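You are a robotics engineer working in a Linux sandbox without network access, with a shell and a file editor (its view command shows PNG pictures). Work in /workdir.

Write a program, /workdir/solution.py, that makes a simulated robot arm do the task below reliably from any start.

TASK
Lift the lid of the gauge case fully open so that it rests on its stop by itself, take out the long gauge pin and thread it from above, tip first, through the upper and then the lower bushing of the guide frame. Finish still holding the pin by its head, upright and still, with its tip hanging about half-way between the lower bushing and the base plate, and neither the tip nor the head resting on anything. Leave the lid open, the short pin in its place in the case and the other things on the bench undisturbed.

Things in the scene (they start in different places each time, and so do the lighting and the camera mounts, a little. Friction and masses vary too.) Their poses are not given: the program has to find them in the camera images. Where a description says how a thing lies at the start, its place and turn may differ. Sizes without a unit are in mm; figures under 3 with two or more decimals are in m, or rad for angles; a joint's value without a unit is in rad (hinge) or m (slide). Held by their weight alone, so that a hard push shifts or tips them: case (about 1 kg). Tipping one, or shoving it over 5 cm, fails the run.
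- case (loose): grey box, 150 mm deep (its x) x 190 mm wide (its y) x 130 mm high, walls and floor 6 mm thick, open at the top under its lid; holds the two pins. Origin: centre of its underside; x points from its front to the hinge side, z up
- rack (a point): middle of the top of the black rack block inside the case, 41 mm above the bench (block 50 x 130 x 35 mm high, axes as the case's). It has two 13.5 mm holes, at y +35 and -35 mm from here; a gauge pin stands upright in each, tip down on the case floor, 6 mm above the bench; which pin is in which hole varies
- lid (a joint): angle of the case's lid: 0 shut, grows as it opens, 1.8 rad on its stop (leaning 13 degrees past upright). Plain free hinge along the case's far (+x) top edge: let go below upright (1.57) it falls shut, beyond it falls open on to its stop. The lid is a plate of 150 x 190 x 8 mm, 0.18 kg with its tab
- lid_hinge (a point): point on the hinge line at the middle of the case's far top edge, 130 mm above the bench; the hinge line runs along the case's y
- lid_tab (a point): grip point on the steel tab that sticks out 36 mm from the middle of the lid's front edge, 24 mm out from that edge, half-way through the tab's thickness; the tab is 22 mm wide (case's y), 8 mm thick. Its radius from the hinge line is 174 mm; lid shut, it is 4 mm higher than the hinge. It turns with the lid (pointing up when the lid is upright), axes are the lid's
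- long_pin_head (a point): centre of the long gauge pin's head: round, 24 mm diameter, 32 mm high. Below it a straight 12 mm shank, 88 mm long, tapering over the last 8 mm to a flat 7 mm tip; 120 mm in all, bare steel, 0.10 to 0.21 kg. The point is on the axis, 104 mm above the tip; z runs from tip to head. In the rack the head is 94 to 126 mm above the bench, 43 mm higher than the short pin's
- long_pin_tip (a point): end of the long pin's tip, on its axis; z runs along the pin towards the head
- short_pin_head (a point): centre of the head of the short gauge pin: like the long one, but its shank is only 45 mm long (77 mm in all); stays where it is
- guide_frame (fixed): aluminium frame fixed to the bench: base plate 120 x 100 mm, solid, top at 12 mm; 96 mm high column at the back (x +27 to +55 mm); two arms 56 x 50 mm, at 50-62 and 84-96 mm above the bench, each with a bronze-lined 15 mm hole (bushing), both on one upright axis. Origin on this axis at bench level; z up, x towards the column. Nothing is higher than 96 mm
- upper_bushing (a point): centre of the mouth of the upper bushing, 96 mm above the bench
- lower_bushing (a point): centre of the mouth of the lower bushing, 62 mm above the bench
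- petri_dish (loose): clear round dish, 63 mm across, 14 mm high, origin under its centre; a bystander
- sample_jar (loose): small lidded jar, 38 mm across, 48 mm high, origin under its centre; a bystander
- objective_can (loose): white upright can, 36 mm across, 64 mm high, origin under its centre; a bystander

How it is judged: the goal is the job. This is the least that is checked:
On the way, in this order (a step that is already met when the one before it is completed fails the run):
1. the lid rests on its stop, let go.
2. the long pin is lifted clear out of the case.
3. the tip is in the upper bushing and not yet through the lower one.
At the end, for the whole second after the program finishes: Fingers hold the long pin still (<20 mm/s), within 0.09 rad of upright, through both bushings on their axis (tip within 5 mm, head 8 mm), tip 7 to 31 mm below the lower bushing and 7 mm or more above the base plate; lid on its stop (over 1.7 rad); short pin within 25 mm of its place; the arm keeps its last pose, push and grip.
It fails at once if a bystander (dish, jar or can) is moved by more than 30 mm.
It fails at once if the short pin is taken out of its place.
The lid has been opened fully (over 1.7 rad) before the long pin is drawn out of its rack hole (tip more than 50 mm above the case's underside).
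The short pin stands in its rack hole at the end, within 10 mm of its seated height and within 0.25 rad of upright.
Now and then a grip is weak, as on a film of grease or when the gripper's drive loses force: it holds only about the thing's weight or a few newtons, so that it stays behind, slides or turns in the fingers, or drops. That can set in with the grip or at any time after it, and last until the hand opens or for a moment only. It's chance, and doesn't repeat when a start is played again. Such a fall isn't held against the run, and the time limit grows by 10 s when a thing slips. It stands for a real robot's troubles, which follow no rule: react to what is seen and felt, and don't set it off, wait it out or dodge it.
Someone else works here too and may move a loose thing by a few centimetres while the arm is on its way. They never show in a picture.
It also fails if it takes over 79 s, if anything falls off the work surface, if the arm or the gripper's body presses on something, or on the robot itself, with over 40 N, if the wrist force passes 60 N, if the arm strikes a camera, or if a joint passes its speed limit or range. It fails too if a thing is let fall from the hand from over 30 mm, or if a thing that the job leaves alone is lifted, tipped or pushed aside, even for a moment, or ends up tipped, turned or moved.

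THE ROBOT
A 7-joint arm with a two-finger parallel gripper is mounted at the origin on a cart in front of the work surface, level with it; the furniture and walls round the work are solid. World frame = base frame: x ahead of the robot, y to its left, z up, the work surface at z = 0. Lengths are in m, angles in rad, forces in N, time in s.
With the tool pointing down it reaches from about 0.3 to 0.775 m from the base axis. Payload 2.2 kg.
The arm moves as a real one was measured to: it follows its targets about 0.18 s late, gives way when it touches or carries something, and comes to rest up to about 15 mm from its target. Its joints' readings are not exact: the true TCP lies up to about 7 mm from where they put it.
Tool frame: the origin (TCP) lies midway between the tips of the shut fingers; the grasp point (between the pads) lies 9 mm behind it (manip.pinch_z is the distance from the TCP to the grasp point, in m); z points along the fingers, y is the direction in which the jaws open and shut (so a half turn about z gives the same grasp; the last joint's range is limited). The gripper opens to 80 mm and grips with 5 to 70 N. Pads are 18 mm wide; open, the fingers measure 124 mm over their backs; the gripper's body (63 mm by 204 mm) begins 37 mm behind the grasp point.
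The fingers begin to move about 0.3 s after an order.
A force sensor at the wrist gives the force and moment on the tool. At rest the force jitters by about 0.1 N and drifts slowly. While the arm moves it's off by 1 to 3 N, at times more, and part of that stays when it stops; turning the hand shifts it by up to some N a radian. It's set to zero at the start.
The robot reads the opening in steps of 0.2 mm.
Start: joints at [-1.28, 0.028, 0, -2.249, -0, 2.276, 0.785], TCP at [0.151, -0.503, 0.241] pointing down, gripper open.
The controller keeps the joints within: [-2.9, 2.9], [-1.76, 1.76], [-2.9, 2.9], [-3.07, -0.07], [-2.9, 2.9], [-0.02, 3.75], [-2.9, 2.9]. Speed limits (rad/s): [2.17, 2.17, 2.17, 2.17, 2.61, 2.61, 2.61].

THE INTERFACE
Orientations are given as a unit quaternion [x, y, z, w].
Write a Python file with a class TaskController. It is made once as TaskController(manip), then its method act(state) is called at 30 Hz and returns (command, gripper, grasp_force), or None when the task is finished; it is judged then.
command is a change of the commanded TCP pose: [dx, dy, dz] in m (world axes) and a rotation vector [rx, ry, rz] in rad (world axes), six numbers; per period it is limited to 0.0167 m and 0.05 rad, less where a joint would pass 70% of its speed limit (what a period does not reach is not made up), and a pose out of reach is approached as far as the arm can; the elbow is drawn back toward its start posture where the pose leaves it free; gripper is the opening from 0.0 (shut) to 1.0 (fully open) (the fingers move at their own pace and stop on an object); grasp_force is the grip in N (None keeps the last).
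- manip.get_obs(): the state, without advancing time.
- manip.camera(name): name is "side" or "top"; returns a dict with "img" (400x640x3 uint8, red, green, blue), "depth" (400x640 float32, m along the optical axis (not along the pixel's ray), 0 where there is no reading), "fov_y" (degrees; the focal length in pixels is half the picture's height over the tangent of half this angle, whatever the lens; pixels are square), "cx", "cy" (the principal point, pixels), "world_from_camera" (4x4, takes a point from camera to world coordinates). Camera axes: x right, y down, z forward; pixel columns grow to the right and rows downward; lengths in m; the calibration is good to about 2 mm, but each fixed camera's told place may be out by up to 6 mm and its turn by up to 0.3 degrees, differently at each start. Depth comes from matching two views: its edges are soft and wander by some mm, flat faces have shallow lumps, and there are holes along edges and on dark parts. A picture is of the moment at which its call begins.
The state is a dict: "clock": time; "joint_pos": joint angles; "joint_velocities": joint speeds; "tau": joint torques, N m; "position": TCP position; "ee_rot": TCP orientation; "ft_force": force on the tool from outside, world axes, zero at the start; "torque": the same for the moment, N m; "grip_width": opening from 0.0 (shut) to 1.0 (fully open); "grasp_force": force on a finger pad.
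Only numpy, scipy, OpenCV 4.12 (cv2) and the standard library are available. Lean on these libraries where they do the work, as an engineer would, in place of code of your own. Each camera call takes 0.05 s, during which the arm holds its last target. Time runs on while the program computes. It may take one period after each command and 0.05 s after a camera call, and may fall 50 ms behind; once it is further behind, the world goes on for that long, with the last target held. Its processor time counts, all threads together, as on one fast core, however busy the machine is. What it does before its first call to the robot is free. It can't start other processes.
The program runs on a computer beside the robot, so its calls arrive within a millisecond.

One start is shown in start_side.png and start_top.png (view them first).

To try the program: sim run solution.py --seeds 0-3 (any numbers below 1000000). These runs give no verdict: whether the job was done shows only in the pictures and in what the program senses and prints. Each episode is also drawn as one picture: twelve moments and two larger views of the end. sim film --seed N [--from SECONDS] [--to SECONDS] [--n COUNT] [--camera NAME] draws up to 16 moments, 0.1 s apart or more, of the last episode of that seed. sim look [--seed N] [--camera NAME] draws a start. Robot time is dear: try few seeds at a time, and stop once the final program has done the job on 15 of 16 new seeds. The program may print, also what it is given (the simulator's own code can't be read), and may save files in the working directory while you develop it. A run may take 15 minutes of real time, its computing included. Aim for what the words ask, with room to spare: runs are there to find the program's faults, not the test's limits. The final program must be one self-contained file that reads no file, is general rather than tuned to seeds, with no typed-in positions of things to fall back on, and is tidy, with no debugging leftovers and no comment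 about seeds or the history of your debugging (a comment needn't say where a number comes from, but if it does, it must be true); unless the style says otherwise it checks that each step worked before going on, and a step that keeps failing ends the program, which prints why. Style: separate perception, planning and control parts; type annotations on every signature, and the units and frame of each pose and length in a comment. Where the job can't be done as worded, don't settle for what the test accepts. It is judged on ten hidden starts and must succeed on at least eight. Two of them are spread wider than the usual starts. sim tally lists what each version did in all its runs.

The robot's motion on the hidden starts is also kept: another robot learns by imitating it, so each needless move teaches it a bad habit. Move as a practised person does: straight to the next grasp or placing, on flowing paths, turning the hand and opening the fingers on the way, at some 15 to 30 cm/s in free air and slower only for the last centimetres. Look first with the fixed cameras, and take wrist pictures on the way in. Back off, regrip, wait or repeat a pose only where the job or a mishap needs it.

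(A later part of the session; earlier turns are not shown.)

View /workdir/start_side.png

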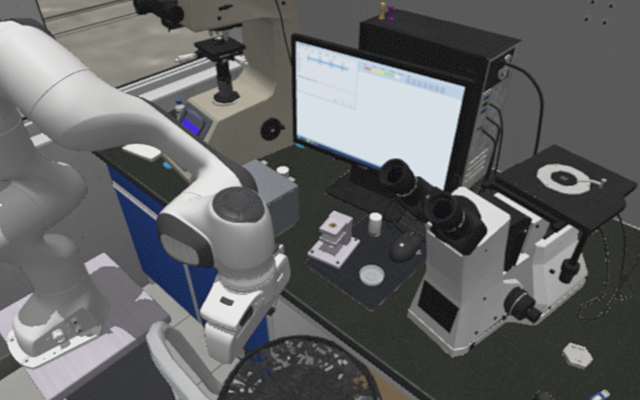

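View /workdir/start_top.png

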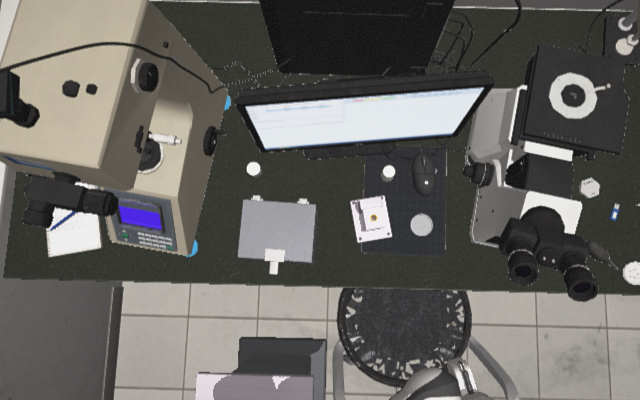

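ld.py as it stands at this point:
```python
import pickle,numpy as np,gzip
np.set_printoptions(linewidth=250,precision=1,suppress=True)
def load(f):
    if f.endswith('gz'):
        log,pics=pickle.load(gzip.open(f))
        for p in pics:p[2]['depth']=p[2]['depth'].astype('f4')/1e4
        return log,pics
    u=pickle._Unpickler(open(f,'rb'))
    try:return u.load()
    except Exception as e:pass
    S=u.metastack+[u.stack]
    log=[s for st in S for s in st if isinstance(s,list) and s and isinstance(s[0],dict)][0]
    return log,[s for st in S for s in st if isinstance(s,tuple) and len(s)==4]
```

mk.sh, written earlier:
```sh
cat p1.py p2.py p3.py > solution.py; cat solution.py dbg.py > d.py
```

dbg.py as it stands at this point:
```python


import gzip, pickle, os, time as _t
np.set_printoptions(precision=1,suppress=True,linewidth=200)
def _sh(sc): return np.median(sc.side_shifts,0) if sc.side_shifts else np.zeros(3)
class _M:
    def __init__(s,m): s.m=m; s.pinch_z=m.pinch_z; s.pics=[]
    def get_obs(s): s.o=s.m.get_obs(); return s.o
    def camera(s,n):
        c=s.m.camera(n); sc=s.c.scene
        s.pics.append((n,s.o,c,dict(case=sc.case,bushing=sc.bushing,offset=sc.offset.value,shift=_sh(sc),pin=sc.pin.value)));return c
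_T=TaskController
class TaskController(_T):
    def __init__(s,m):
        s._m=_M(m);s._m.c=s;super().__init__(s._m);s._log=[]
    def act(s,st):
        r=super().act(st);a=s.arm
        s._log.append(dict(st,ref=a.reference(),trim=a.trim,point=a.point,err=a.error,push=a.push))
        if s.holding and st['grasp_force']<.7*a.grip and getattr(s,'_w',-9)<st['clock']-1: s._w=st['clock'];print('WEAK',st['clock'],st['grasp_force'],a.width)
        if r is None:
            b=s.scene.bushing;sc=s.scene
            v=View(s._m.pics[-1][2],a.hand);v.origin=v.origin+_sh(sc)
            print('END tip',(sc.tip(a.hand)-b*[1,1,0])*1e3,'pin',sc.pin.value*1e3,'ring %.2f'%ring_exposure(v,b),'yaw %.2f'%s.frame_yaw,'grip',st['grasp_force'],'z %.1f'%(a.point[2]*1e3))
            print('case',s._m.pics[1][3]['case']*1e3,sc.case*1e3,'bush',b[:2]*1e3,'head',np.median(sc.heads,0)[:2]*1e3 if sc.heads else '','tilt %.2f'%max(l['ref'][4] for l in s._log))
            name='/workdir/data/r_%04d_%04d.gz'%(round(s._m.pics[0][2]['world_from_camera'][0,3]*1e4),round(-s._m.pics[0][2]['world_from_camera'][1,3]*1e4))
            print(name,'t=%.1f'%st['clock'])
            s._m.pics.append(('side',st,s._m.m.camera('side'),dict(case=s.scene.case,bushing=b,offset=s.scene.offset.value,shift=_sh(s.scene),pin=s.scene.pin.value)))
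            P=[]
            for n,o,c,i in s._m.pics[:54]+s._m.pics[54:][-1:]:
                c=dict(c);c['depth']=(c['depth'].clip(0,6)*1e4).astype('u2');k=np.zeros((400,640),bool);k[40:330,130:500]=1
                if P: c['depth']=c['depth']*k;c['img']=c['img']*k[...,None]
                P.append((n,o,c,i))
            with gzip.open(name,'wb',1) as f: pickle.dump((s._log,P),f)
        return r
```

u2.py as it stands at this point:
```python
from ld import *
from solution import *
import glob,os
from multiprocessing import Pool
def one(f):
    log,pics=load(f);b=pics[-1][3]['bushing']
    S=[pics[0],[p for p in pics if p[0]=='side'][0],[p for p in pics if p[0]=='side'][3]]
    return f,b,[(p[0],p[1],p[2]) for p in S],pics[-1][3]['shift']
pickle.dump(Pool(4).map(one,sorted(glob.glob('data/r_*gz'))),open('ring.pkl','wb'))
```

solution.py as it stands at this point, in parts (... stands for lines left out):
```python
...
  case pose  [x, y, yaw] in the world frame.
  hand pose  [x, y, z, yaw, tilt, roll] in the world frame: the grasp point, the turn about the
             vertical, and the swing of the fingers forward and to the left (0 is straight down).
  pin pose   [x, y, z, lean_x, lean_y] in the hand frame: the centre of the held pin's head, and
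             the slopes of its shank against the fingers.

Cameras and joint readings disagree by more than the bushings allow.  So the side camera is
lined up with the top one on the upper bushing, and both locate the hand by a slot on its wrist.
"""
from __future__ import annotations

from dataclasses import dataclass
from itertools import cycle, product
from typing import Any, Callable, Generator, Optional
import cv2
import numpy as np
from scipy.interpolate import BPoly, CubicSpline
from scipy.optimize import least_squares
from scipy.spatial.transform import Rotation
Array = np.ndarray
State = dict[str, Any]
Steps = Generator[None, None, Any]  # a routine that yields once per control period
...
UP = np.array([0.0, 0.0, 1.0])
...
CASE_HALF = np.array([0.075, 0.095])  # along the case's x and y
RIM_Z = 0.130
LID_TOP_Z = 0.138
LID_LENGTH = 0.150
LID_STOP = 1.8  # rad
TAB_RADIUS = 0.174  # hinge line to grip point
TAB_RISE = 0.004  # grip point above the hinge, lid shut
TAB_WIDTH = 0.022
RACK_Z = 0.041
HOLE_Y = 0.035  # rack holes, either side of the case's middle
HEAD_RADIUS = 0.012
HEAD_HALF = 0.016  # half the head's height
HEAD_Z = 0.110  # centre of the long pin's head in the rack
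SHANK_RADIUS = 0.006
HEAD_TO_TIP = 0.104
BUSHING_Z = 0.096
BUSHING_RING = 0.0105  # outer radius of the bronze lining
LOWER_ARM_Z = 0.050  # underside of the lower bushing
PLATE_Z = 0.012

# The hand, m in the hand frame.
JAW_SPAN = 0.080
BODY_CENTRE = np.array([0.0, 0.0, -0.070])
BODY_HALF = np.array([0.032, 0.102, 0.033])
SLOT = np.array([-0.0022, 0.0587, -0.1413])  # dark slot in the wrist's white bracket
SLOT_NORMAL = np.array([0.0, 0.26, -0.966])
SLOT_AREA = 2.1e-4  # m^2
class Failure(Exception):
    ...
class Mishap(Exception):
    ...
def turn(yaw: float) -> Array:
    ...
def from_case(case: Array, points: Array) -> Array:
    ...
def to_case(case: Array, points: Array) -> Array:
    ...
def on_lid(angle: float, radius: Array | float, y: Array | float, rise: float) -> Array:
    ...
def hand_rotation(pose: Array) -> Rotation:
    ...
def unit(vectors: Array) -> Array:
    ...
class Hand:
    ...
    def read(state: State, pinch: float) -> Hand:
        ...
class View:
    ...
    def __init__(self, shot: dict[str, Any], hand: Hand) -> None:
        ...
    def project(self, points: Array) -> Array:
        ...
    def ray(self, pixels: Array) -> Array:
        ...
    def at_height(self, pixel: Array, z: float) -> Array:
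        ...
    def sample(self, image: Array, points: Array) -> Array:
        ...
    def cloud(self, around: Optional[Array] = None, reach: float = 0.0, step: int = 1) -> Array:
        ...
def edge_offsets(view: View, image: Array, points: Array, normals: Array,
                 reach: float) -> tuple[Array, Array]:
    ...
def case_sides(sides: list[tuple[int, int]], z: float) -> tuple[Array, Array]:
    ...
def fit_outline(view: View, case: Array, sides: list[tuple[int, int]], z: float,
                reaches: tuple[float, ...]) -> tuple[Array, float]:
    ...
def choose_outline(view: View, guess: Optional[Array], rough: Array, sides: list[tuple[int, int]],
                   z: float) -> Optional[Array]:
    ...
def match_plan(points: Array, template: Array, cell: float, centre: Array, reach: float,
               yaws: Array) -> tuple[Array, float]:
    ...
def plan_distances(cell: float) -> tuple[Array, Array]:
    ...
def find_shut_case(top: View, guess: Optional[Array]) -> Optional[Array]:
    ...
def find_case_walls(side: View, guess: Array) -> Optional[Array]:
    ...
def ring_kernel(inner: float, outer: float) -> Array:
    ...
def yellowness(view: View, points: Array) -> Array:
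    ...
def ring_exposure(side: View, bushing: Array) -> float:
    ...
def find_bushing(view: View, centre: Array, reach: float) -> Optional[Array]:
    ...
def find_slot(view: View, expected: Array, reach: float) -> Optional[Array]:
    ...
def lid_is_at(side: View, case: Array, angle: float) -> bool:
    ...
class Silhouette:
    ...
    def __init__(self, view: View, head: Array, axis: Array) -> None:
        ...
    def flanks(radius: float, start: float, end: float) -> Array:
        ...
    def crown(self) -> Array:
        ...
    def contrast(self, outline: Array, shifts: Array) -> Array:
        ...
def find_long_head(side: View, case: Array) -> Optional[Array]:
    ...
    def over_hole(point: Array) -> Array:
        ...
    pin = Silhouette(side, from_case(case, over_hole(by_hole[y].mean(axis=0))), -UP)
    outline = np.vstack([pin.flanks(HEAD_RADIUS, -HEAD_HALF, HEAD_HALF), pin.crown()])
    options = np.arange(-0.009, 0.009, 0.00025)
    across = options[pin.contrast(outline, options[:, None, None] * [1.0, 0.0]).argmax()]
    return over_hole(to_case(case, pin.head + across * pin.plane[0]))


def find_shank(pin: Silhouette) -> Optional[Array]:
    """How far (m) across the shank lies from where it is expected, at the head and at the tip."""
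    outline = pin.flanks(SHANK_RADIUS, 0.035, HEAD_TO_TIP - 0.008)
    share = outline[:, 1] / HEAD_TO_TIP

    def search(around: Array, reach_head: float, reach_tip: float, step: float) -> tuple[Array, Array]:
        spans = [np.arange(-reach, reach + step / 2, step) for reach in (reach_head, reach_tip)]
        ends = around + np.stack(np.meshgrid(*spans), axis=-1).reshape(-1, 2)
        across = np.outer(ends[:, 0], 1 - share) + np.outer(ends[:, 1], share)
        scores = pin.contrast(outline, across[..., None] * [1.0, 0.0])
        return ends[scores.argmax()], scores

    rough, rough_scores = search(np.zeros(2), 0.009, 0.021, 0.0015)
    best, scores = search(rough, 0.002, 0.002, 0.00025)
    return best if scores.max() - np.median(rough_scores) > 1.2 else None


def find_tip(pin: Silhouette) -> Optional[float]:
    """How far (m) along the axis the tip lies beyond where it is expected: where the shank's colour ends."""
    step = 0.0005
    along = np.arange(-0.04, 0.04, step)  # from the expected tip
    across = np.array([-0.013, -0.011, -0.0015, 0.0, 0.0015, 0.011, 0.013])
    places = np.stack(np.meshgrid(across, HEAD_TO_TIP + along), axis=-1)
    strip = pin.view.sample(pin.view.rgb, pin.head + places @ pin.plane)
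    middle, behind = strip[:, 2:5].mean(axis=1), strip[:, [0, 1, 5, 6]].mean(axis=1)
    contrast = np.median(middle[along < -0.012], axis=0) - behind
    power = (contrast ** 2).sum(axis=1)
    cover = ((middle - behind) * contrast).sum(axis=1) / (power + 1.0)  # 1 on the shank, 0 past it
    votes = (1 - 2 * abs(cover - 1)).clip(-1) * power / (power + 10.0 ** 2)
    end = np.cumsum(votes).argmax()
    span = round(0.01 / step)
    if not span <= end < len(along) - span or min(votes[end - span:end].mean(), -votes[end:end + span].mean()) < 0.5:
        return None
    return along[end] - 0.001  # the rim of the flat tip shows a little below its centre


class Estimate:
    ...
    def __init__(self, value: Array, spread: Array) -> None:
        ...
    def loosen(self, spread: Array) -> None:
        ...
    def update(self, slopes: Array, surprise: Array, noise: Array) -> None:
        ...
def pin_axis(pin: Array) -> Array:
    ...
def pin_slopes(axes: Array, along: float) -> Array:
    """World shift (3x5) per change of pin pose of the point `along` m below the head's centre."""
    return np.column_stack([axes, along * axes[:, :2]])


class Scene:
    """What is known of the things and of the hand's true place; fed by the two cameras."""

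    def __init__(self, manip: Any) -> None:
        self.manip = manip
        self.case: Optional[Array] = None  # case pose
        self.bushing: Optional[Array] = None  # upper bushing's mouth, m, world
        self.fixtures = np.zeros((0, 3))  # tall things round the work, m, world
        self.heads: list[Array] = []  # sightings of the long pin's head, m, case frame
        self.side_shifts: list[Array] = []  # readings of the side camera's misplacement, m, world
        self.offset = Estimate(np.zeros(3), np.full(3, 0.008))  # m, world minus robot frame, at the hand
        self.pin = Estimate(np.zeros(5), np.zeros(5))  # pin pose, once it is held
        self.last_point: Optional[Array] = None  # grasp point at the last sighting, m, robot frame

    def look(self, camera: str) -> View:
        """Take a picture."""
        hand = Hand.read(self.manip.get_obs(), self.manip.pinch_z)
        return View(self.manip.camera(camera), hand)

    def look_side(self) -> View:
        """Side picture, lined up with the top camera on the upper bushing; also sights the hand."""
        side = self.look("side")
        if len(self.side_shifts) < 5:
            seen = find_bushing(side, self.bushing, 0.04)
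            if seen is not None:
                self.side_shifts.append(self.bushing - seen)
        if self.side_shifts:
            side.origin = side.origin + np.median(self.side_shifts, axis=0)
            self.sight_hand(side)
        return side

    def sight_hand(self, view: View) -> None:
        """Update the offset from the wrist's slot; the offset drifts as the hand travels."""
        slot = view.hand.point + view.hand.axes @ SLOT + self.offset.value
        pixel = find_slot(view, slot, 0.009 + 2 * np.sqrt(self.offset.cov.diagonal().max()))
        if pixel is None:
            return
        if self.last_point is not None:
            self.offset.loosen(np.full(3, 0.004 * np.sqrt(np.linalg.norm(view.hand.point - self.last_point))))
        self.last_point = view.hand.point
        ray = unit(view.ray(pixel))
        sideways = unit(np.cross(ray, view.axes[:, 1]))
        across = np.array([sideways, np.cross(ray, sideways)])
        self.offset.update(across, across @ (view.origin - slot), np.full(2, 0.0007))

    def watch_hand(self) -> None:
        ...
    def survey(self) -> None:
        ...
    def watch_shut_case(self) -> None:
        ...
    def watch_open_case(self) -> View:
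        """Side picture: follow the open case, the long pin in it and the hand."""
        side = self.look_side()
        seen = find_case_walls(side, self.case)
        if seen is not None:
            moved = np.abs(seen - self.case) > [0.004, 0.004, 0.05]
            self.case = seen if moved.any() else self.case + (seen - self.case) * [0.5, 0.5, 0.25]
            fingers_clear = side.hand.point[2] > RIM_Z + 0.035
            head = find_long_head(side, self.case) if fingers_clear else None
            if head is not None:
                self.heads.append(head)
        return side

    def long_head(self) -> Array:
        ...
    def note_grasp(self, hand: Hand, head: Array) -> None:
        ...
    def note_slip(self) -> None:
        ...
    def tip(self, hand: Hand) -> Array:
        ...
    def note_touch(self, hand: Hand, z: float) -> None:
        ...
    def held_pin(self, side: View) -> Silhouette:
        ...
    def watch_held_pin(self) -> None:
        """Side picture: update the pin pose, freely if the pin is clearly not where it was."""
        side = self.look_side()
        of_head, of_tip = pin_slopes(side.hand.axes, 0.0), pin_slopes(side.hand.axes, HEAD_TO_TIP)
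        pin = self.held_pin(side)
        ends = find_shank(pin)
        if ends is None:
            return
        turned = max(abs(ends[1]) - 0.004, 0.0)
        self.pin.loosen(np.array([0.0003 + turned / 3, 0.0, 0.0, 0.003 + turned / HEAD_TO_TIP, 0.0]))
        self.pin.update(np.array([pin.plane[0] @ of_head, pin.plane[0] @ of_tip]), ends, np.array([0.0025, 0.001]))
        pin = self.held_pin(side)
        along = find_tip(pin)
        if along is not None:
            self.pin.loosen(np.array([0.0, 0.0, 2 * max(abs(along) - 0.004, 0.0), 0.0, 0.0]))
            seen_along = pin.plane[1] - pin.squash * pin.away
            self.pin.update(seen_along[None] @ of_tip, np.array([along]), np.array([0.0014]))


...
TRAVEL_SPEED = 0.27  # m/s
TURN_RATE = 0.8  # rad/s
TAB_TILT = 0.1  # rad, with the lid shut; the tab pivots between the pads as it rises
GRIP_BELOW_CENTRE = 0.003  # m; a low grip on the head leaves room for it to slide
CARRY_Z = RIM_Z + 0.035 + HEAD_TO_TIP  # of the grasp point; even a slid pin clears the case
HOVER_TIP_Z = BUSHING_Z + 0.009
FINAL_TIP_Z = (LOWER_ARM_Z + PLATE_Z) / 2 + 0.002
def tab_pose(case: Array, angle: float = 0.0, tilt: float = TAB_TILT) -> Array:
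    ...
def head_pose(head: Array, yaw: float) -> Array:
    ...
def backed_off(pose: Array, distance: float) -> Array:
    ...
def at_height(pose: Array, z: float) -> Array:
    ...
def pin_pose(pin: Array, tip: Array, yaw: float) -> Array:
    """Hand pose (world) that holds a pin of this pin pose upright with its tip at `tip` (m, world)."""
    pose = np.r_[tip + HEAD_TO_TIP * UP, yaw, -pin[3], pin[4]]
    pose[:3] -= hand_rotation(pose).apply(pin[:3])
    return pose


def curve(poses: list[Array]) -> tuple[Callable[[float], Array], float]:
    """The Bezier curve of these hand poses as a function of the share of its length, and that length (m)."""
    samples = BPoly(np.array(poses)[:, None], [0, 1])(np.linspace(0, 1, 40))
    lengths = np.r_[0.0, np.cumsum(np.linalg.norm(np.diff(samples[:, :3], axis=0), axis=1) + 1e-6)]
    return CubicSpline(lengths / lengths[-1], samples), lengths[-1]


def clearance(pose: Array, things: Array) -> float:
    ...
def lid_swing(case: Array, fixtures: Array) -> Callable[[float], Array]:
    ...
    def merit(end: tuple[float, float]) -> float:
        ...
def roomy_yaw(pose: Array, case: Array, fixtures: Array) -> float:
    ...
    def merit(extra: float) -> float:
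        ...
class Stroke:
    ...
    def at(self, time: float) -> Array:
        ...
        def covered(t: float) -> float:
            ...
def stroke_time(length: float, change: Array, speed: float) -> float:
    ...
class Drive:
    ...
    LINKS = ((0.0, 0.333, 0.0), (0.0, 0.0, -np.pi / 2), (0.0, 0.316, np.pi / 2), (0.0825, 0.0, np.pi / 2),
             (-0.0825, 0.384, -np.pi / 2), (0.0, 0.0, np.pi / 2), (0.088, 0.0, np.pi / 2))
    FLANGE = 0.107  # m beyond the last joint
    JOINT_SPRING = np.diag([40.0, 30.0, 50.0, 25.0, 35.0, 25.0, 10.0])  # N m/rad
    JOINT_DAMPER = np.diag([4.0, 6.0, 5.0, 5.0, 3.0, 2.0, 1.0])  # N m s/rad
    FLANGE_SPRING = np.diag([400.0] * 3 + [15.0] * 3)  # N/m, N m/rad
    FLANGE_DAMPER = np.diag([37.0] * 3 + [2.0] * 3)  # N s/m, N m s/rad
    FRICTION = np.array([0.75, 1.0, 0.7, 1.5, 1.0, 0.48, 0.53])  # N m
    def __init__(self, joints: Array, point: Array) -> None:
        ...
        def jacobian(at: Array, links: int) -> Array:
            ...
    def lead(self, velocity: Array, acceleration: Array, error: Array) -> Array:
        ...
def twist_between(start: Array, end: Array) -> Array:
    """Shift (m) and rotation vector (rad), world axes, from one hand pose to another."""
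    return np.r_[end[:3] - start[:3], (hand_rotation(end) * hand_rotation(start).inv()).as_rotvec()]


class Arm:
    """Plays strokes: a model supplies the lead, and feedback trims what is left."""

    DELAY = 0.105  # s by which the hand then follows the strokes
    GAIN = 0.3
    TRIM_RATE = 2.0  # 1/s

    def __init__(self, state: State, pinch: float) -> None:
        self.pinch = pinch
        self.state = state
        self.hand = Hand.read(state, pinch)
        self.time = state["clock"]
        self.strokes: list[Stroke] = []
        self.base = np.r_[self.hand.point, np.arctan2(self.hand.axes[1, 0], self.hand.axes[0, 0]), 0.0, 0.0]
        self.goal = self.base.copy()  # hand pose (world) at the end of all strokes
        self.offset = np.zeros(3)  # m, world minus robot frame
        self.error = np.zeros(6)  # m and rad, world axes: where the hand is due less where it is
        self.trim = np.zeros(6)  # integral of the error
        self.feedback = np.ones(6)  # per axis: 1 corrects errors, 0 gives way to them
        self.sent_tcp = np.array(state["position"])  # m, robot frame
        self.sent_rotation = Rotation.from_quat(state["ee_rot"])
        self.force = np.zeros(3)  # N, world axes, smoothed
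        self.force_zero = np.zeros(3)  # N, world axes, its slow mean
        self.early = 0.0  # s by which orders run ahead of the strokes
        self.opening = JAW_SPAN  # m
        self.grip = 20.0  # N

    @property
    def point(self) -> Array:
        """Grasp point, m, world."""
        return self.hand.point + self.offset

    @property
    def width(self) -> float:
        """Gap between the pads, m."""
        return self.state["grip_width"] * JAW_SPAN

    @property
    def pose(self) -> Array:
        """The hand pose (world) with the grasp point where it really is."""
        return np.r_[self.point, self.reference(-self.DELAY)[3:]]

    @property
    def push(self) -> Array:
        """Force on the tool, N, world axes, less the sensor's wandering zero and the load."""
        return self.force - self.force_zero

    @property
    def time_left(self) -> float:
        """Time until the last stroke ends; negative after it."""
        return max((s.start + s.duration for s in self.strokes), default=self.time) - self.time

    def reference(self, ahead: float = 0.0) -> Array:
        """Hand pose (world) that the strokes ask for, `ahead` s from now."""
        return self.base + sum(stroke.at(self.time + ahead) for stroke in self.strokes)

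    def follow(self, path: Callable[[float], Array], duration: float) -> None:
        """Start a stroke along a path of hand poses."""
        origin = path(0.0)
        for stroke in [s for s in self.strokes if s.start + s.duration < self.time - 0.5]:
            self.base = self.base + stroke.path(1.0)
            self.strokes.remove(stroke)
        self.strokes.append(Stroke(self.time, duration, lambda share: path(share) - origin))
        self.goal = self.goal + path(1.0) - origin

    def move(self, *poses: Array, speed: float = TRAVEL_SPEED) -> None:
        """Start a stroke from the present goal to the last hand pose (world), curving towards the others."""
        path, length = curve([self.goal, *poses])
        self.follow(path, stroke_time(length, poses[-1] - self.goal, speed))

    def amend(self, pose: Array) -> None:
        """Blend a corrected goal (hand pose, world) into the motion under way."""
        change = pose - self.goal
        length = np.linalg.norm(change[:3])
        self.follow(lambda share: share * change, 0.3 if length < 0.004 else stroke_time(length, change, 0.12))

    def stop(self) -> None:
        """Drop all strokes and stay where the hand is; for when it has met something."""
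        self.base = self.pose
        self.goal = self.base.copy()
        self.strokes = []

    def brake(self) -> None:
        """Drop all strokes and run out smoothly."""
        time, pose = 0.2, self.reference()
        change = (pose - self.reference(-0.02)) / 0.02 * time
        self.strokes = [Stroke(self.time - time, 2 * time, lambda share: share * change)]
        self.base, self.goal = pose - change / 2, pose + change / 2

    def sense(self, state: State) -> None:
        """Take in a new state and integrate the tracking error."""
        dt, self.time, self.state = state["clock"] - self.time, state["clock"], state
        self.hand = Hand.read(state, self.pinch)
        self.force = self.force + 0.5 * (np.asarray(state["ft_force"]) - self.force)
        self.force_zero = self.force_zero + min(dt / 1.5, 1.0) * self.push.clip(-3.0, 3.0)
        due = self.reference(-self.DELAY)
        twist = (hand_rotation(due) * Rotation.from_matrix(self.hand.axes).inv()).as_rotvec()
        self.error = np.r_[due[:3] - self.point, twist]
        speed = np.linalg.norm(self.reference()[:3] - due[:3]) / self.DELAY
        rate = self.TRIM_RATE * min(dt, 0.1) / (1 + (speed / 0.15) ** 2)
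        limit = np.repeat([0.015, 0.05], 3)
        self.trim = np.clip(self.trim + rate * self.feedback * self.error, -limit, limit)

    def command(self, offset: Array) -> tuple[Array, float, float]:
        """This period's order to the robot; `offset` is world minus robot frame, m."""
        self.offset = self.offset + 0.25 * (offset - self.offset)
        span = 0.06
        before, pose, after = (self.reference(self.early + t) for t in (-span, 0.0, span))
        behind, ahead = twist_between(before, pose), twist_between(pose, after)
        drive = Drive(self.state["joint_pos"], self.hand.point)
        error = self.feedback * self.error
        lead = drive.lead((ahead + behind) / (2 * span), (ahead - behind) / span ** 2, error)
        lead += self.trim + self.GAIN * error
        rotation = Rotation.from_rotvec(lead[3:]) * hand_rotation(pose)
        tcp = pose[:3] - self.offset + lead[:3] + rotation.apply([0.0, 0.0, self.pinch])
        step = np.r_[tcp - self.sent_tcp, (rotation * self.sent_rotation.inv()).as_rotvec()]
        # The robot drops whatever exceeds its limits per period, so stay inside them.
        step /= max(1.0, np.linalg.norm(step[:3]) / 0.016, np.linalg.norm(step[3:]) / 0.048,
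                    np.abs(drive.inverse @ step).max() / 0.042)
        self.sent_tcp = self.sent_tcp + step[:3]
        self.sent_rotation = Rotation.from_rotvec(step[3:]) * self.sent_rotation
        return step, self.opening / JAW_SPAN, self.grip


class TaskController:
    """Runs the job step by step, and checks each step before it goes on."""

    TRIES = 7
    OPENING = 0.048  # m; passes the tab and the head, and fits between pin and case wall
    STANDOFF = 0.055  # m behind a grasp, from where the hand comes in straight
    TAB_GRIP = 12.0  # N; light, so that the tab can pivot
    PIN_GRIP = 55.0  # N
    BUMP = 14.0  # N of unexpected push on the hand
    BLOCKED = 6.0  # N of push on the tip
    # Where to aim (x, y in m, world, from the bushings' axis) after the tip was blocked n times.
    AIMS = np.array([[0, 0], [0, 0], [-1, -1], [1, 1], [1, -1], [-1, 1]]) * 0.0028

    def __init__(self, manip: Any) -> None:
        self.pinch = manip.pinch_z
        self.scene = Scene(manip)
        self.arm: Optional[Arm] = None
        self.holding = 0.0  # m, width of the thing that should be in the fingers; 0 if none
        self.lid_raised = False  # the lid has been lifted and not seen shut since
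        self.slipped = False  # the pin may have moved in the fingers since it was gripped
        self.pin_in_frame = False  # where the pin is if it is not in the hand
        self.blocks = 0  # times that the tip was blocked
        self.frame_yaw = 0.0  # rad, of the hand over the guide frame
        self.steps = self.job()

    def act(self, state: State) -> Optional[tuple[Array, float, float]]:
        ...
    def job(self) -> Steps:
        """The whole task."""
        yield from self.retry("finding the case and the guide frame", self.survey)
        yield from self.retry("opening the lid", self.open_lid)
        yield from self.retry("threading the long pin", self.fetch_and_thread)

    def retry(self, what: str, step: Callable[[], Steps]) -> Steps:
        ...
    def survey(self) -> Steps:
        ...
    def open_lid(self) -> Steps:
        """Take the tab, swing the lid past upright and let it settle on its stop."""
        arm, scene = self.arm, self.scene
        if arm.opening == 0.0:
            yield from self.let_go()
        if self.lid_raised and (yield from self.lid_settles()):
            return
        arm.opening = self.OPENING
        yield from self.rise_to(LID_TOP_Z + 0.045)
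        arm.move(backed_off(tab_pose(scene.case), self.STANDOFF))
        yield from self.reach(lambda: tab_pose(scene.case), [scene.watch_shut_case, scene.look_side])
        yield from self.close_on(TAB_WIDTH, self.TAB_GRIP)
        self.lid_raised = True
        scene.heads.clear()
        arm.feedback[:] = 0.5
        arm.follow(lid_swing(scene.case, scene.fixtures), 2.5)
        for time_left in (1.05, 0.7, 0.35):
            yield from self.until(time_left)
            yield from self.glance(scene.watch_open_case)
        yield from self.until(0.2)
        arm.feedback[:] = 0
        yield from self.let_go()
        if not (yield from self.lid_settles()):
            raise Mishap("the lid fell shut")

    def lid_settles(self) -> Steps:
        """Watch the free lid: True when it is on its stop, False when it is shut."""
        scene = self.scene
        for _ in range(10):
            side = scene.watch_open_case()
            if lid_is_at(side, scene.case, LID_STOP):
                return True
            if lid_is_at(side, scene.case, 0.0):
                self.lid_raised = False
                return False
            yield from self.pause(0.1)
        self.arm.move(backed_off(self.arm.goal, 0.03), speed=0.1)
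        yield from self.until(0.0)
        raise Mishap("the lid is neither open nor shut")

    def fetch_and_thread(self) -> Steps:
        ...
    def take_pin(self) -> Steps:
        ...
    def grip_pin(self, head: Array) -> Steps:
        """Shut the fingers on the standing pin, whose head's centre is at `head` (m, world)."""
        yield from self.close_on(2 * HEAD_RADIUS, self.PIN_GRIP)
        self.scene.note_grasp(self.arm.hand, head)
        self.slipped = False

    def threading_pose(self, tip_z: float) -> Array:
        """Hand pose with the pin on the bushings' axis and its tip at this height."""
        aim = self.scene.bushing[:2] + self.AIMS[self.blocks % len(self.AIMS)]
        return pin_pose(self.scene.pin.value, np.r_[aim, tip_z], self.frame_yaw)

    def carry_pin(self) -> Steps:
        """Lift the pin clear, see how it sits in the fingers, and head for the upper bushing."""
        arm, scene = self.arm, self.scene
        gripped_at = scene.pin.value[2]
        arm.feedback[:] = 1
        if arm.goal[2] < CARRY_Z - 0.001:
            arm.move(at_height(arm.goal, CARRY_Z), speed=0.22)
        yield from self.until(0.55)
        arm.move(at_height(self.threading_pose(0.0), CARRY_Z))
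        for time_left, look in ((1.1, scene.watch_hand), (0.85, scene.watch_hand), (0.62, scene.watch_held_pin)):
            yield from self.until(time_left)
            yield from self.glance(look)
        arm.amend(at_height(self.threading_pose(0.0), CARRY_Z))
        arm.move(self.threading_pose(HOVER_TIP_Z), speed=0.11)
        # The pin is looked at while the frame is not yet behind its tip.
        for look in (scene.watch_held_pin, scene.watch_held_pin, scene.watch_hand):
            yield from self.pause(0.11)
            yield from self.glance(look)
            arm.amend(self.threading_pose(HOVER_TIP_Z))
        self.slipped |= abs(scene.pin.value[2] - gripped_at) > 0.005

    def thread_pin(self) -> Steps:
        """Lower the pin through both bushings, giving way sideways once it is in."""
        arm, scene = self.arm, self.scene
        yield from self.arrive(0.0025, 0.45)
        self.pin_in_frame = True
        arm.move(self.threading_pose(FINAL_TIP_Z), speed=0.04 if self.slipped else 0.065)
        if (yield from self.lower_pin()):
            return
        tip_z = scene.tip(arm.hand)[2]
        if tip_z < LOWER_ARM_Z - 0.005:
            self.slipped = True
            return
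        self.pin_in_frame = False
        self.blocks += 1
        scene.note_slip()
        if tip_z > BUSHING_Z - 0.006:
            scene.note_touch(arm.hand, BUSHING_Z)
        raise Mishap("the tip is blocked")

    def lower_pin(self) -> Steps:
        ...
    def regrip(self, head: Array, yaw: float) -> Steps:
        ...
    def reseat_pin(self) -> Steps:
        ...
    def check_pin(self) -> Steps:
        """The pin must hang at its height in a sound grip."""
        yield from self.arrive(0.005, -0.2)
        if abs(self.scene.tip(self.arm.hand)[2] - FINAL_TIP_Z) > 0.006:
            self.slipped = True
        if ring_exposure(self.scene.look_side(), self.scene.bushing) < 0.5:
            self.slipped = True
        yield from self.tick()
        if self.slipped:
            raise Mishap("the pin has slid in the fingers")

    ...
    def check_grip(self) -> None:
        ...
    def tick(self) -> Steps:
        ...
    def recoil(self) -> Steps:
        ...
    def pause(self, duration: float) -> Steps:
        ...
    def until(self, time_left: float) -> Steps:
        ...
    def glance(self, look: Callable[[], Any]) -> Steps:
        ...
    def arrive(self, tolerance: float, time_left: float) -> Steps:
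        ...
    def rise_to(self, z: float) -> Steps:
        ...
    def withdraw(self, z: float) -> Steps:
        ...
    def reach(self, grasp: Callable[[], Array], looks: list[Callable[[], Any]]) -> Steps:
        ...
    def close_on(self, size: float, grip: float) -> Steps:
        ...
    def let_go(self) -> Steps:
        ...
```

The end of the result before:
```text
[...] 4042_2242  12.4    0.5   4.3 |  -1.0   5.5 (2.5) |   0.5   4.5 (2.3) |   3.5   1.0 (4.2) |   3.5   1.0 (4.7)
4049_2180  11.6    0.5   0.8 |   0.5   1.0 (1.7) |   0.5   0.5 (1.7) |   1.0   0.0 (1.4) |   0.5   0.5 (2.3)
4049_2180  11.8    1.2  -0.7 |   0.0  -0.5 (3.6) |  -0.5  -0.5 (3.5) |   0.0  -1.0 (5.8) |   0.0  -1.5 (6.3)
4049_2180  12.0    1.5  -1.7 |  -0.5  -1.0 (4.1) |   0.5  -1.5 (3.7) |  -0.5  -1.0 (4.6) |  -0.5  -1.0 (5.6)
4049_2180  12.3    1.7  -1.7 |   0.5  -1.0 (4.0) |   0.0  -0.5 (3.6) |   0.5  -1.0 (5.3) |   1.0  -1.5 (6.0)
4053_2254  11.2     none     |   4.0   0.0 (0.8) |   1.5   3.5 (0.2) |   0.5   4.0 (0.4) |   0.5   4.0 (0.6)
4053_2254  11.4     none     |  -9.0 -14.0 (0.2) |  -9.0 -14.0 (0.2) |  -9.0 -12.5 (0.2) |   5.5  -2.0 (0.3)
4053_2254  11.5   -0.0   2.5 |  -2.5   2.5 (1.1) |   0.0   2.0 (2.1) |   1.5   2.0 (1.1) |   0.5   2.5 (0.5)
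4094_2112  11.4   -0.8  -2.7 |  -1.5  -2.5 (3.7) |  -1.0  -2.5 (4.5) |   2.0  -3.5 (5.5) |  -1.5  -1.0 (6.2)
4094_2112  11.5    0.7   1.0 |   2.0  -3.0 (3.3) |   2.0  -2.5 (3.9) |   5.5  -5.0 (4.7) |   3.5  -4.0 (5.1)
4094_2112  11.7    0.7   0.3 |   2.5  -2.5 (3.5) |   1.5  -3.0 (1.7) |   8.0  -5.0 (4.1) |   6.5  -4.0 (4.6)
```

```bash
cd /workdir && cat > ed1.py <<'E'
s=open('solution.py').read()
def rep(a,b,n=1):
    global s
    assert s.count(a)==n,(a,s.count(a))
    s=s.replace(a,b)
def between(a,b,new):
    global s
    i=s.index(a);j=s.index(b,i);s=s[:i]+new+s[j:]
rep('''lined up with the top one on the upper bushing, and both locate the hand by a slot on its wrist.''',
'''lined up with the top one where the work is, at the case or at the guide frame, and both locate
the hand by a slot on its wrist.''')
rep('''HEAD_TO_TIP = 0.104
''','''HEAD_TO_TIP = 0.104
SHANK_SPAN = (0.035, 0.096)  # below the head's centre: the straight shank that shows beyond the fingers
''')
between('def find_shank(','def find_tip(','''def find_shank(pin: Silhouette) -> tuple[Array, float]:
    """How far (m) across the shank lies from where it is expected, at both ends of SHANK_SPAN.

    Also returns how much better its two edges show there than anywhere else: 3 or more against
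    the dark bench, under 1 where it cannot be told from the background.
    """
    step, reach = 0.00025, 0.033
    share = np.linspace(0, 1, 31)
    places = np.stack(np.meshgrid(np.arange(-reach, reach, step), np.interp(share, (0, 1), SHANK_SPAN)), axis=-1)
    strip = cv2.blur(pin.view.sample(pin.view.rgb, pin.head + places @ pin.plane), (9, 3))
    radius, gap = round(SHANK_RADIUS / step), round(0.0018 / step)
    edges = np.linalg.norm(np.roll(strip, gap, axis=1) - np.roll(strip, -gap, axis=1), axis=-1).clip(max=60.0)
    both = np.sqrt(np.minimum(np.roll(edges, radius, axis=1), np.roll(edges, -radius, axis=1)))
    lines = np.stack(np.meshgrid(np.arange(-52, 53, 2), np.arange(-84, 85, 2)), axis=-1).reshape(-1, 2)
    lines = lines[abs(lines[:, 1] - lines[:, 0]) * step < 0.014]
    columns = np.rint(lines @ [1 - share, share] + reach / step).astype(int)
    scores = both[np.arange(len(share)), columns].mean(axis=1)
    best = scores.argmax()
    elsewhere = abs(columns - columns[best]).min(axis=1) * step > 0.005
    return lines[best] * step, scores[best] - scores[elsewhere].max()


''')
rep('''        self.side_shifts: list[Array] = []  # readings of the side camera's misplacement, m, world
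''','''        # Readings of the side camera's misplacement, m, world, as it shows at two places.
        self.side_shifts: dict[str, list[Array]] = {"case": [], "frame": []}
''')
between('    def look_side(','    def sight_hand(','''    def side_shift(self, place: str) -> Array:
        """Shift (m, world) that lines the side camera up with the top one at the "case" or "frame"."""
        readings = self.side_shifts[place] or sum(self.side_shifts.values(), [])
        return np.median(readings, axis=0) if readings else np.zeros(3)

    def look_side(self, place: str) -> View:
        """Side picture, lined up at this place; also sights the bushing and the hand."""
        side = self.look("side")
        if len(self.side_shifts["frame"]) < 5:
            seen = find_bushing(side, self.bushing, 0.04)
            if seen is not None:
                self.side_shifts["frame"].append(self.bushing - seen)
        if any(self.side_shifts.values()):
            side.origin = side.origin + self.side_shift(place)
            self.sight_hand(side)
        return side

    def line_up_on_case(self) -> None:
        """Side picture of the shut case, whose pose the top camera has just given."""
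        seen = find_case_walls(self.look_side("case"), self.case)
        reach = 0.008 if any(self.side_shifts.values()) else 0.03
        if seen is not None and np.linalg.norm(self.case[:2] - seen[:2]) < reach:
            self.side_shifts["case"].append(self.side_shift("case") + np.r_[self.case[:2] - seen[:2], 0.0])

''')
rep('''        side = self.look_side()
        seen = find_case_walls''','''        side = self.look_side("case")
        seen = find_case_walls''')
rep('''        self.last_point: Optional[Array] = None  # grasp point at the last sighting, m, robot frame
''','''        self.last_point: Optional[Array] = None  # grasp point at the last sighting, m, robot frame
        self.sight_yaw = 0.0  # rad, world: the side camera's line of sight to the held pin
''')
between('''        side = self.look_side()
        of_head''','''        pin = self.held_pin(side)
        along =''','''        side = self.look_side("frame")
        self.sight_yaw = np.arctan2(*(side.hand.point - side.origin)[1::-1])
        pin = self.held_pin(side)
        ends, clarity = find_shank(pin)
        if clarity < 0.9:
            return
        turned = max(abs(ends[1]) - 0.004, 0.0) if clarity > 1.3 else 0.0
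        self.pin.loosen(np.array([0.0003 + turned / 3, 0.0, 0.0, 0.003 + turned / HEAD_TO_TIP, 0.0]))
        slopes = np.array([pin.plane[0] @ pin_slopes(side.hand.axes, along) for along in SHANK_SPAN])
        self.pin.update(slopes, ends, np.full(2, 0.0012 * max(3.0 / clarity, 1.0)))
''')
rep('''            self.pin.update(seen_along[None] @ of_tip, np.array([along]), np.array([0.0014]))''',
'''            slopes = seen_along[None] @ pin_slopes(side.hand.axes, HEAD_TO_TIP)
            self.pin.update(slopes, np.array([along]), np.array([0.0014]))''')
rep('[scene.watch_shut_case, scene.look_side]','[scene.watch_shut_case, scene.line_up_on_case]')
rep('ring_exposure(self.scene.look_side(), ','ring_exposure(self.scene.look_side("frame"), ')
rep('''def curve(poses''','''def untried_aim(hand: Array, sight_yaw: float, misses: list[Array]) -> Array:
    """Shift (m, world) of a threading pose `hand` that avoids the hand poses at which the tip was blocked.

    The search starts along the side camera's line of sight, where it cannot judge the tip's place.
    """
    rings = [(0.0, 0)] + [(0.005, k) for k in (0, 3, 1, 4, 2, 5)] + [(0.01, 0), (0.01, 3)]
    shifts = [radius * turn(sight_yaw + k * np.pi / 3)[:, 0] for radius, k in rings]
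    untried = (s for s in shifts if all(np.linalg.norm((hand[:3] + s - m[:3])[:2]) > 0.003 for m in misses))
    return next(untried, shifts[0])


def curve(poses''')
rep('TRIES = 7','TRIES = 10')
between('    # Where to aim (x','\n    def __init__(self, manip: Any) -> None:\n        self.pinch','')
rep('''        self.blocks = 0  # times that the tip was blocked
''','''        self.misses: list[Array] = []  # hand poses (world) at which the tip was blocked in this grip
''')
rep('''        self.slipped = False

    def threading''','''        self.slipped = False
        self.misses.clear()

    def threading''')
between('        aim = self.scene.bushing[:2] + self.AIMS','\n    def carry_pin','''        scene = self.scene
        pose = pin_pose(scene.pin.value, np.r_[scene.bushing[:2], tip_z], self.frame_yaw)
        return pose + np.r_[untried_aim(pose, scene.sight_yaw, self.misses), np.zeros(3)]
''')
rep('''        arm.move(self.threading_pose(FINAL_TIP_Z), speed=0.04 if''','''        final = self.threading_pose(FINAL_TIP_Z)
        arm.move(final, speed=0.04 if''')
rep('self.blocks += 1','self.misses.append(final)')
open('solution.py','w').write(s)
d=open('dbg.py').read()
d=d.replace("def _sh(sc): return np.median(sc.side_shifts,0) if sc.side_shifts else np.zeros(3)","def _sh(sc): return sc.side_shift('frame')")
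d=d.replace("'tilt %.2f'%max(","'dshift',(sc.side_shift('case')-_sh(sc))[:2]*1e3,len(sc.side_shifts['case']),'tilt %.2f'%max(").replace("'grip',st['grasp_force'],","'grip %.0f w %.1f'%(st['grasp_force'],a.width),")
open('dbg.py','w').write(d)
E
python ed1.py && cat > rp.py <<'E'
# replay of logged pictures through Scene
from ld import *
from solution import *
import glob,os,time
from multiprocessing import Pool
class M:
    pinch_z=.0088
    def get_obs(s):return s.p[1]
    def camera(s,n):assert n==s.p[0];return s.p[2]
def one(f):
    log,pics=load(f);m=M();sc=Scene(m);m.p=pics[0];sc.survey();o=f[7:16]
    tt=[l for l in log if l['grasp_force']>5][0]['clock'];tg=[l for l in log if l['grasp_force']>40 and l['point'][2]<.115][0];g=0;T=[]
    for p in pics[1:-1]:
        m.p=p;t=p[1]['clock'];t0=time.process_time()
        if t<tt:(sc.watch_shut_case if p[0]=='top' else sc.line_up_on_case)()
        elif p[0]=='top':sc.watch_hand()
        elif t<tg['clock']:
            sc.watch_open_case();e=to_case(sc.case,Hand.read(tg,.0088).point+sc.offset.value)
        elif p[1]['position'][2]>.19:
            if not g:
                g=1;h=Hand.read(tg,.0088);sc2=(sc.offset.value,);sc.offset.value,keep=off,sc.offset.value;sc.note_grasp(h,sc.long_head());sc.offset.value=keep
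                e=to_case(sc.case,h.point+off);e[1]-=np.sign(e[1])*.035;o+=' est grasp in case %s head x %.1f'%(e*1e3,np.median(sc.heads,0)[0]*1e3)+' ds %s'%((sc.side_shift('case')-sc.side_shift('frame'))[:2]*1e3)
            if g<7:sc.watch_held_pin();g+=1
            if g in(4,7):o+=' pin %s'%(sc.pin.value*1e3)
        if t<tg['clock']:off=sc.offset.value
        T.append(time.process_time()-t0)
    return o+' cpu %.0f'%(max(T)*1e3)
print('\n'.join(Pool(4).map(one,[f for f in sorted(glob.glob('data/r_*gz')) if os.path.getmtime(f)>os.path.getmtime('inj.py')])))
E
python rp.py; python ba.py | tail -15
```

```text
3738_2298 est grasp in case [-20.6   3.3 106.3] head x -19.3 ds [ 1.9 -3.7] pin [ 0.6 -0.4 -4.2  5.  -1.5] cpu 73
3768_2227 est grasp in case [-18.2   1.6 105.6] head x -18.5 ds [ 0.9 -2. ] pin [-0.5 -0.1 -4.5  7.4  0.2] cpu 50
3818_2401 est grasp in case [-22.4  -0.4 107.8] head x -20.9 ds [1.3 0.1] pin [ 2.7 -0.9 -3.7  2.6 -6.2] cpu 71
3839_2256 est grasp in case [-22.2   0.8 106.6] head x -20.0 ds [ 2.4 -1.7] pin [ 2.1 -0.3 -3.9  1.9 -1.5] cpu 88
3844_2270 est grasp in case [-18.7   0.4 107.7] head x -19.4 ds [-0.1 -0.3] pin [-2.9 -0.7 -3.1 -2.5 -2.8] pin [-2.5 -0.9 -3.6 -1.6 -4. ] cpu 79
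3847_2062 est grasp in case [-19.4   0.8 106.9] head x -19.8 ds [ 0.  -0.9] pin [-0.3 -0.6 -4.1  2.8 -3.6] cpu 121
3862_2171 est grasp in case [-22.7  -1.8 108.9] head x -21.3 ds [2.4 1.1] pin [ 1.  -0.9 -3.7  0.4 -5.8] cpu 102
3871_2365 est grasp in case [-18.3   0.7 106.3] head x -19.0 ds [-0.3 -0.4] pin [-1.4 -0.4 -4.3 -0.8 -2.3] cpu 82
3913_2207 est grasp in case [-13.6   4.3 104.5] head x -15.8 ds [-0.5 -4.8] pin [-2.8 -0.  -5.5 -6.  -0.4] pin [-2.8 -0.  -5.5 -6.  -0.4] pin [-2.8 -0.  -5.5 -6.  -0.4] pin [-2.8 -0.  -5.5 -6.  -0.4] pin [-2.8 -0.  -5.5 -6.  -0.4] pin [-2.8 -0.  -5.5 -6.  -0.4] pin [-2.8 -0.  -5.5 -6.  -0.4] pin [-2.8 -0.  -5.5 -6.  -0.4] cpu 127
4000_2098 est grasp in case [-18.2  -0.9 107.3] head x -17.2 ds [1.3 0.4] pin [-0.8 -0.2 -2.7 -8.9 -0.8] cpu 75
4014_2176 est grasp in case [-19.1   0.9 106.9] head x -18.7 ds [ 0.6 -1. ] pin [-1.  -0.1 -3.   3.3  0.7] cpu 55
4019_2286 est grasp in case [-18.5   0.2 107.5] head x -18.4 ds [ 0.4 -0.1] pin [ 0.1  0.  -2.5 -0.7  0. ] pin [-0.6 -0.1 -2.5 -7.3 -0.5] pin [-0.6 -0.1 -2.5 -7.3 -0.5] pin [-0.6 -0.1 -2.5 -7.3 -0.5] pin [-0.6 -0.1 -2.5 -7.3 -0.5] pin [-0.6 -0.1 -2.5 -7.3 -0.5] pin [-0.6 -0.1 -2.5 -7.3 -0.5] pin [-0.6 -0.1 -2.5 -7.3 -0.5] pin [-0.6 -0.1 -2.5 -7.3 -0.5] pin [-0.6 -0.1 -2.5 -7.3 -0.5] pin [-0.6 -0.1 -2.5 -7.3 -0.5] pin [-0.6 -0.1 -2.5 -7.3 -0.5] pin [-0.6 -0.1 -2.5 -7.3 -0.5] pin [-0.6 -0.1 -2.5 -7.3 -0.5] cpu 123
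4031_2319 est grasp in case [-19.2   0.1 106.5] head x -19.2 ds [ 0.9 -0.4] pin [-0.8 -0.9 -4.9 -2.2 -5.8] cpu 132
4053_2254 est grasp in case [-18.8  -0.8 107.9] head x -18.4 ds [1.1 0.5] pin [ 1.4 -0.5 -3.5  6.5 -3.3] cpu 122
4094_2112 est grasp in case [-21.6  -1.6 108.4] head x -21.7 ds [0.2 2.1] pin [ 0.2 -0.9 -3.  29.  -2.7] cpu 142
3738_2298 tip true-est [-1.8  0.4  0.6] grasp in case [-22.4   4.  105.5]
3768_2227 tip true-est [-1.3  0.5  0.5] grasp in case [-20.2   1.7 106.7]
3818_2401 tip true-est [-1.   0.4  2. ] grasp in case [-23.6   0.2 108.2]
3839_2256 tip true-est [-1.6  0.1  1.2] grasp in case [-24.6   0.7 107.9]
3844_2270 tip true-est [-1.6  0.5  0.2] grasp in case [-20.8   0.5 108.1]
3847_2062 tip true-est [-2.3  0.3  0.6] grasp in case [-21.    1.6 105.9]
3862_2171 tip true-est [-1.5  0.2  1.1] grasp in case [-23.5  -1.1 108.1]
3871_2365 tip true-est [-2.   0.   0.5] grasp in case [-20.3   1.8 106.9]
3913_2207 tip true-est [-2.   0.9  1.2] grasp in case [-17.1   5.7 108.2]
4000_2098 tip true-est [-1.4  0.2  0.9] grasp in case [-19.4  -0.1 108.1]
4014_2176 tip true-est [-1.3  1.4  1. ] grasp in case [-20.5   1.2 108.4]
4019_2286 tip true-est [-0.7  1.4  2.3] grasp in case [-20.3   0.1 111.2]
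4031_2319 tip true-est [-1.3  1.3  0.4] grasp in case [-20.9   1.3 106.1]
4053_2254 tip true-est [-0.7  0.2  0.7] grasp in case [-20.4   0.1 107.2]
4094_2112 tip true-est [-2.2  0.1  1.8] grasp in case [-22.7  -1.3 109.2]
```

```bash
cd /workdir && sh mk.sh && sim run d.py --seeds 19,21,27 2>&1 | grep -v -e drawn -e printed | cut -c1-220
```

```text
seed 19: ran (15.37 s, 0.22 s of it while the program computed)
  peaks (forces smoothed over 0.04 s; joint_speed as a share of its limit): {'wrist_N': 3.8, 'joint_speed': 0.37}
    END tip [-0.5  0.1 34. ] pin [-1.9 -0.7 -3.4 -2.2 -3. ] ring 1.06 yaw 0.06 grip 55 w 0.0 z 134.3
    case [ 538.6 -166.7 -174.1] [ 540.4 -166.9 -175.4] bush [555.5  52.6] head [-19.8 -35. ] dshift [-0.  -0.3] 3 tilt 0.55
    /workdir/data/r_3844_2270.gz t=13.8
seed 21: ran (16.02 s, 0.28 s of it while the program computed)
  peaks (forces smoothed over 0.04 s; joint_speed as a share of its limit): {'wrist_N': 3.99, 'joint_speed': 0.37}
    END tip [ 0.1 -0.5 34.3] pin [-1.3 -0.1 -2.6 -6.  -0.4] ring 1.18 yaw -0.24 grip 55 w 0.0 z 135.2
    case [ 590.6   -0.3 -167.1] [ 592.4   -0.1 -172.6] bush [ 490.2 -206.1] head [-17.9  35. ] dshift [ 0.6 -0. ] 3 tilt 0.55
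    /workdir/data/r_4019_2286.gz t=14.4
seed 27: ran (15.47 s, 0.18 s of it while the program computed)
  peaks (forces smoothed over 0.04 s; joint_speed as a share of its limit): {'wrist_N': 4.61, 'joint_speed': 0.37}
    END tip [ 0.4 -0.3 33.5] pin [-2.5 -0.2 -2.7 -6.  -0.5] ring 1.11 yaw -0.27 grip 55 w 0.0 z 135.0
    case [ 573.3  -31.6 -106.3] [ 575.4  -31.  -105.2] bush [ 497.1 -236.5] head [-15.8 -35. ] dshift [-0.9 -4.3] 2 tilt 0.55
    /workdir/data/r_3913_2207.gz t=13.9
3 run
```

```bash
cd /workdir && python - <<'E'
s=open('solution.py').read()
a='''        yield from self.retry("threading the long pin", self.fetch_and_thread)
'''
s=s.replace(a,a+'''        gap = self.scene.tip(self.arm.hand)[2] - PLATE_Z
        print(f"Done at {self.arm.time:.1f} s: the tip hangs {1000 * gap:.0f} mm above the base plate")
''')
open('solution.py','w').write(s)
import ast,re
t=ast.parse(s)
names=[n.id for n in ast.walk(t) if isinstance(n,ast.Name) and isinstance(n.ctx,ast.Store) and n.id.isupper()]+[n.name for n in ast.walk(t) if isinstance(n,(ast.FunctionDef,ast.ClassDef))]+[a.name for n in ast.walk(t) if isinstance(n,ast.ImportFrom) for a in n.names]
print('unused',[n for n in names if len(re.findall(r'\b'+n+r'\b',s))<2])
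for n in ast.walk(t):
    if isinstance(n,ast.FunctionDef) and (n.returns is None or any(a.annotation is None and a.arg!='self' for a in n.args.args)):print('annot',n.name)
print(max(map(len,s.split('\n'))),re.findall('(?i).*(?:seed|debug|todo).*',s))
E
sed -i "s/a.width),'z/a.width*1e3),'z/" dbg.py; sh mk.sh
cat > inj2.py <<'E'

_D=TaskController
class TaskController(_D):
    k=0
    def act(s,st):
        r=super().act(st);sc=s.scene;a=s.arm
        if s.k==0 and a.time>.5: s.k=1;sc.case=sc.case+[.025,-.03,.1];print('INJECT shut',a.time)
        if s.k==1 and s.lid_raised and not s.holding and a.time_left>1.15: s.k=2;sc.case=sc.case+[-.02,.025,.08];print('INJECT open',a.time)
        if s.k==2 and s.holding and a.point[2]>.2:
            s.k=3;u=np.array([np.cos(.8),np.sin(.8),0])*.0065;f=s.threading_pose;s.threading_pose=lambda z:(lambda p:p+np.r_[untried_aim(p,sc.sight_yaw,s.misses),0,0,0])(pin_pose(sc.pin.value,np.r_[sc.bushing[:2],z]+u,s.frame_yaw));print('INJECT aim')
        return r
E
cat d.py inj2.py > f5.py; sim run f5.py --seeds 28 2>&1 | grep -v -e drawn -e printed | cut -c1-220
```

```text
unused ['TaskController', 'act', 'annotations']
118 []
seed 28: ran (19.6 s, 0.28 s of it while the program computed)
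  peaks (forces smoothed over 0.04 s; joint_speed as a share of its limit): {'wrist_N': 8.53, 'joint_speed': 0.38}
    INJECT shut 0.5167
    INJECT open 6.65
    INJECT aim
    At 12.8 s, threading the long pin: the tip is blocked
    At 14.7 s, threading the long pin: the tip is blocked
    Done at 18.0 s: the tip hangs 22 mm above the base plate
    END tip [ 0.1  1.1 34. ] pin [-2.7 -0.3 -2.5  3.8 -9.4] ring 0.72 yaw -0.53 grip 55 w 22.8 z 135.6
    case [561.5 -77.5 -80.7] [ 537.5  -47.4 -189.8] bush [ 636.3 -261.5] head [-18.2  35. ] dshift [-1.7 -0.4] 3 tilt 0.55
    /workdir/data/r_3744_2206.gz t=18.0
1 run
```

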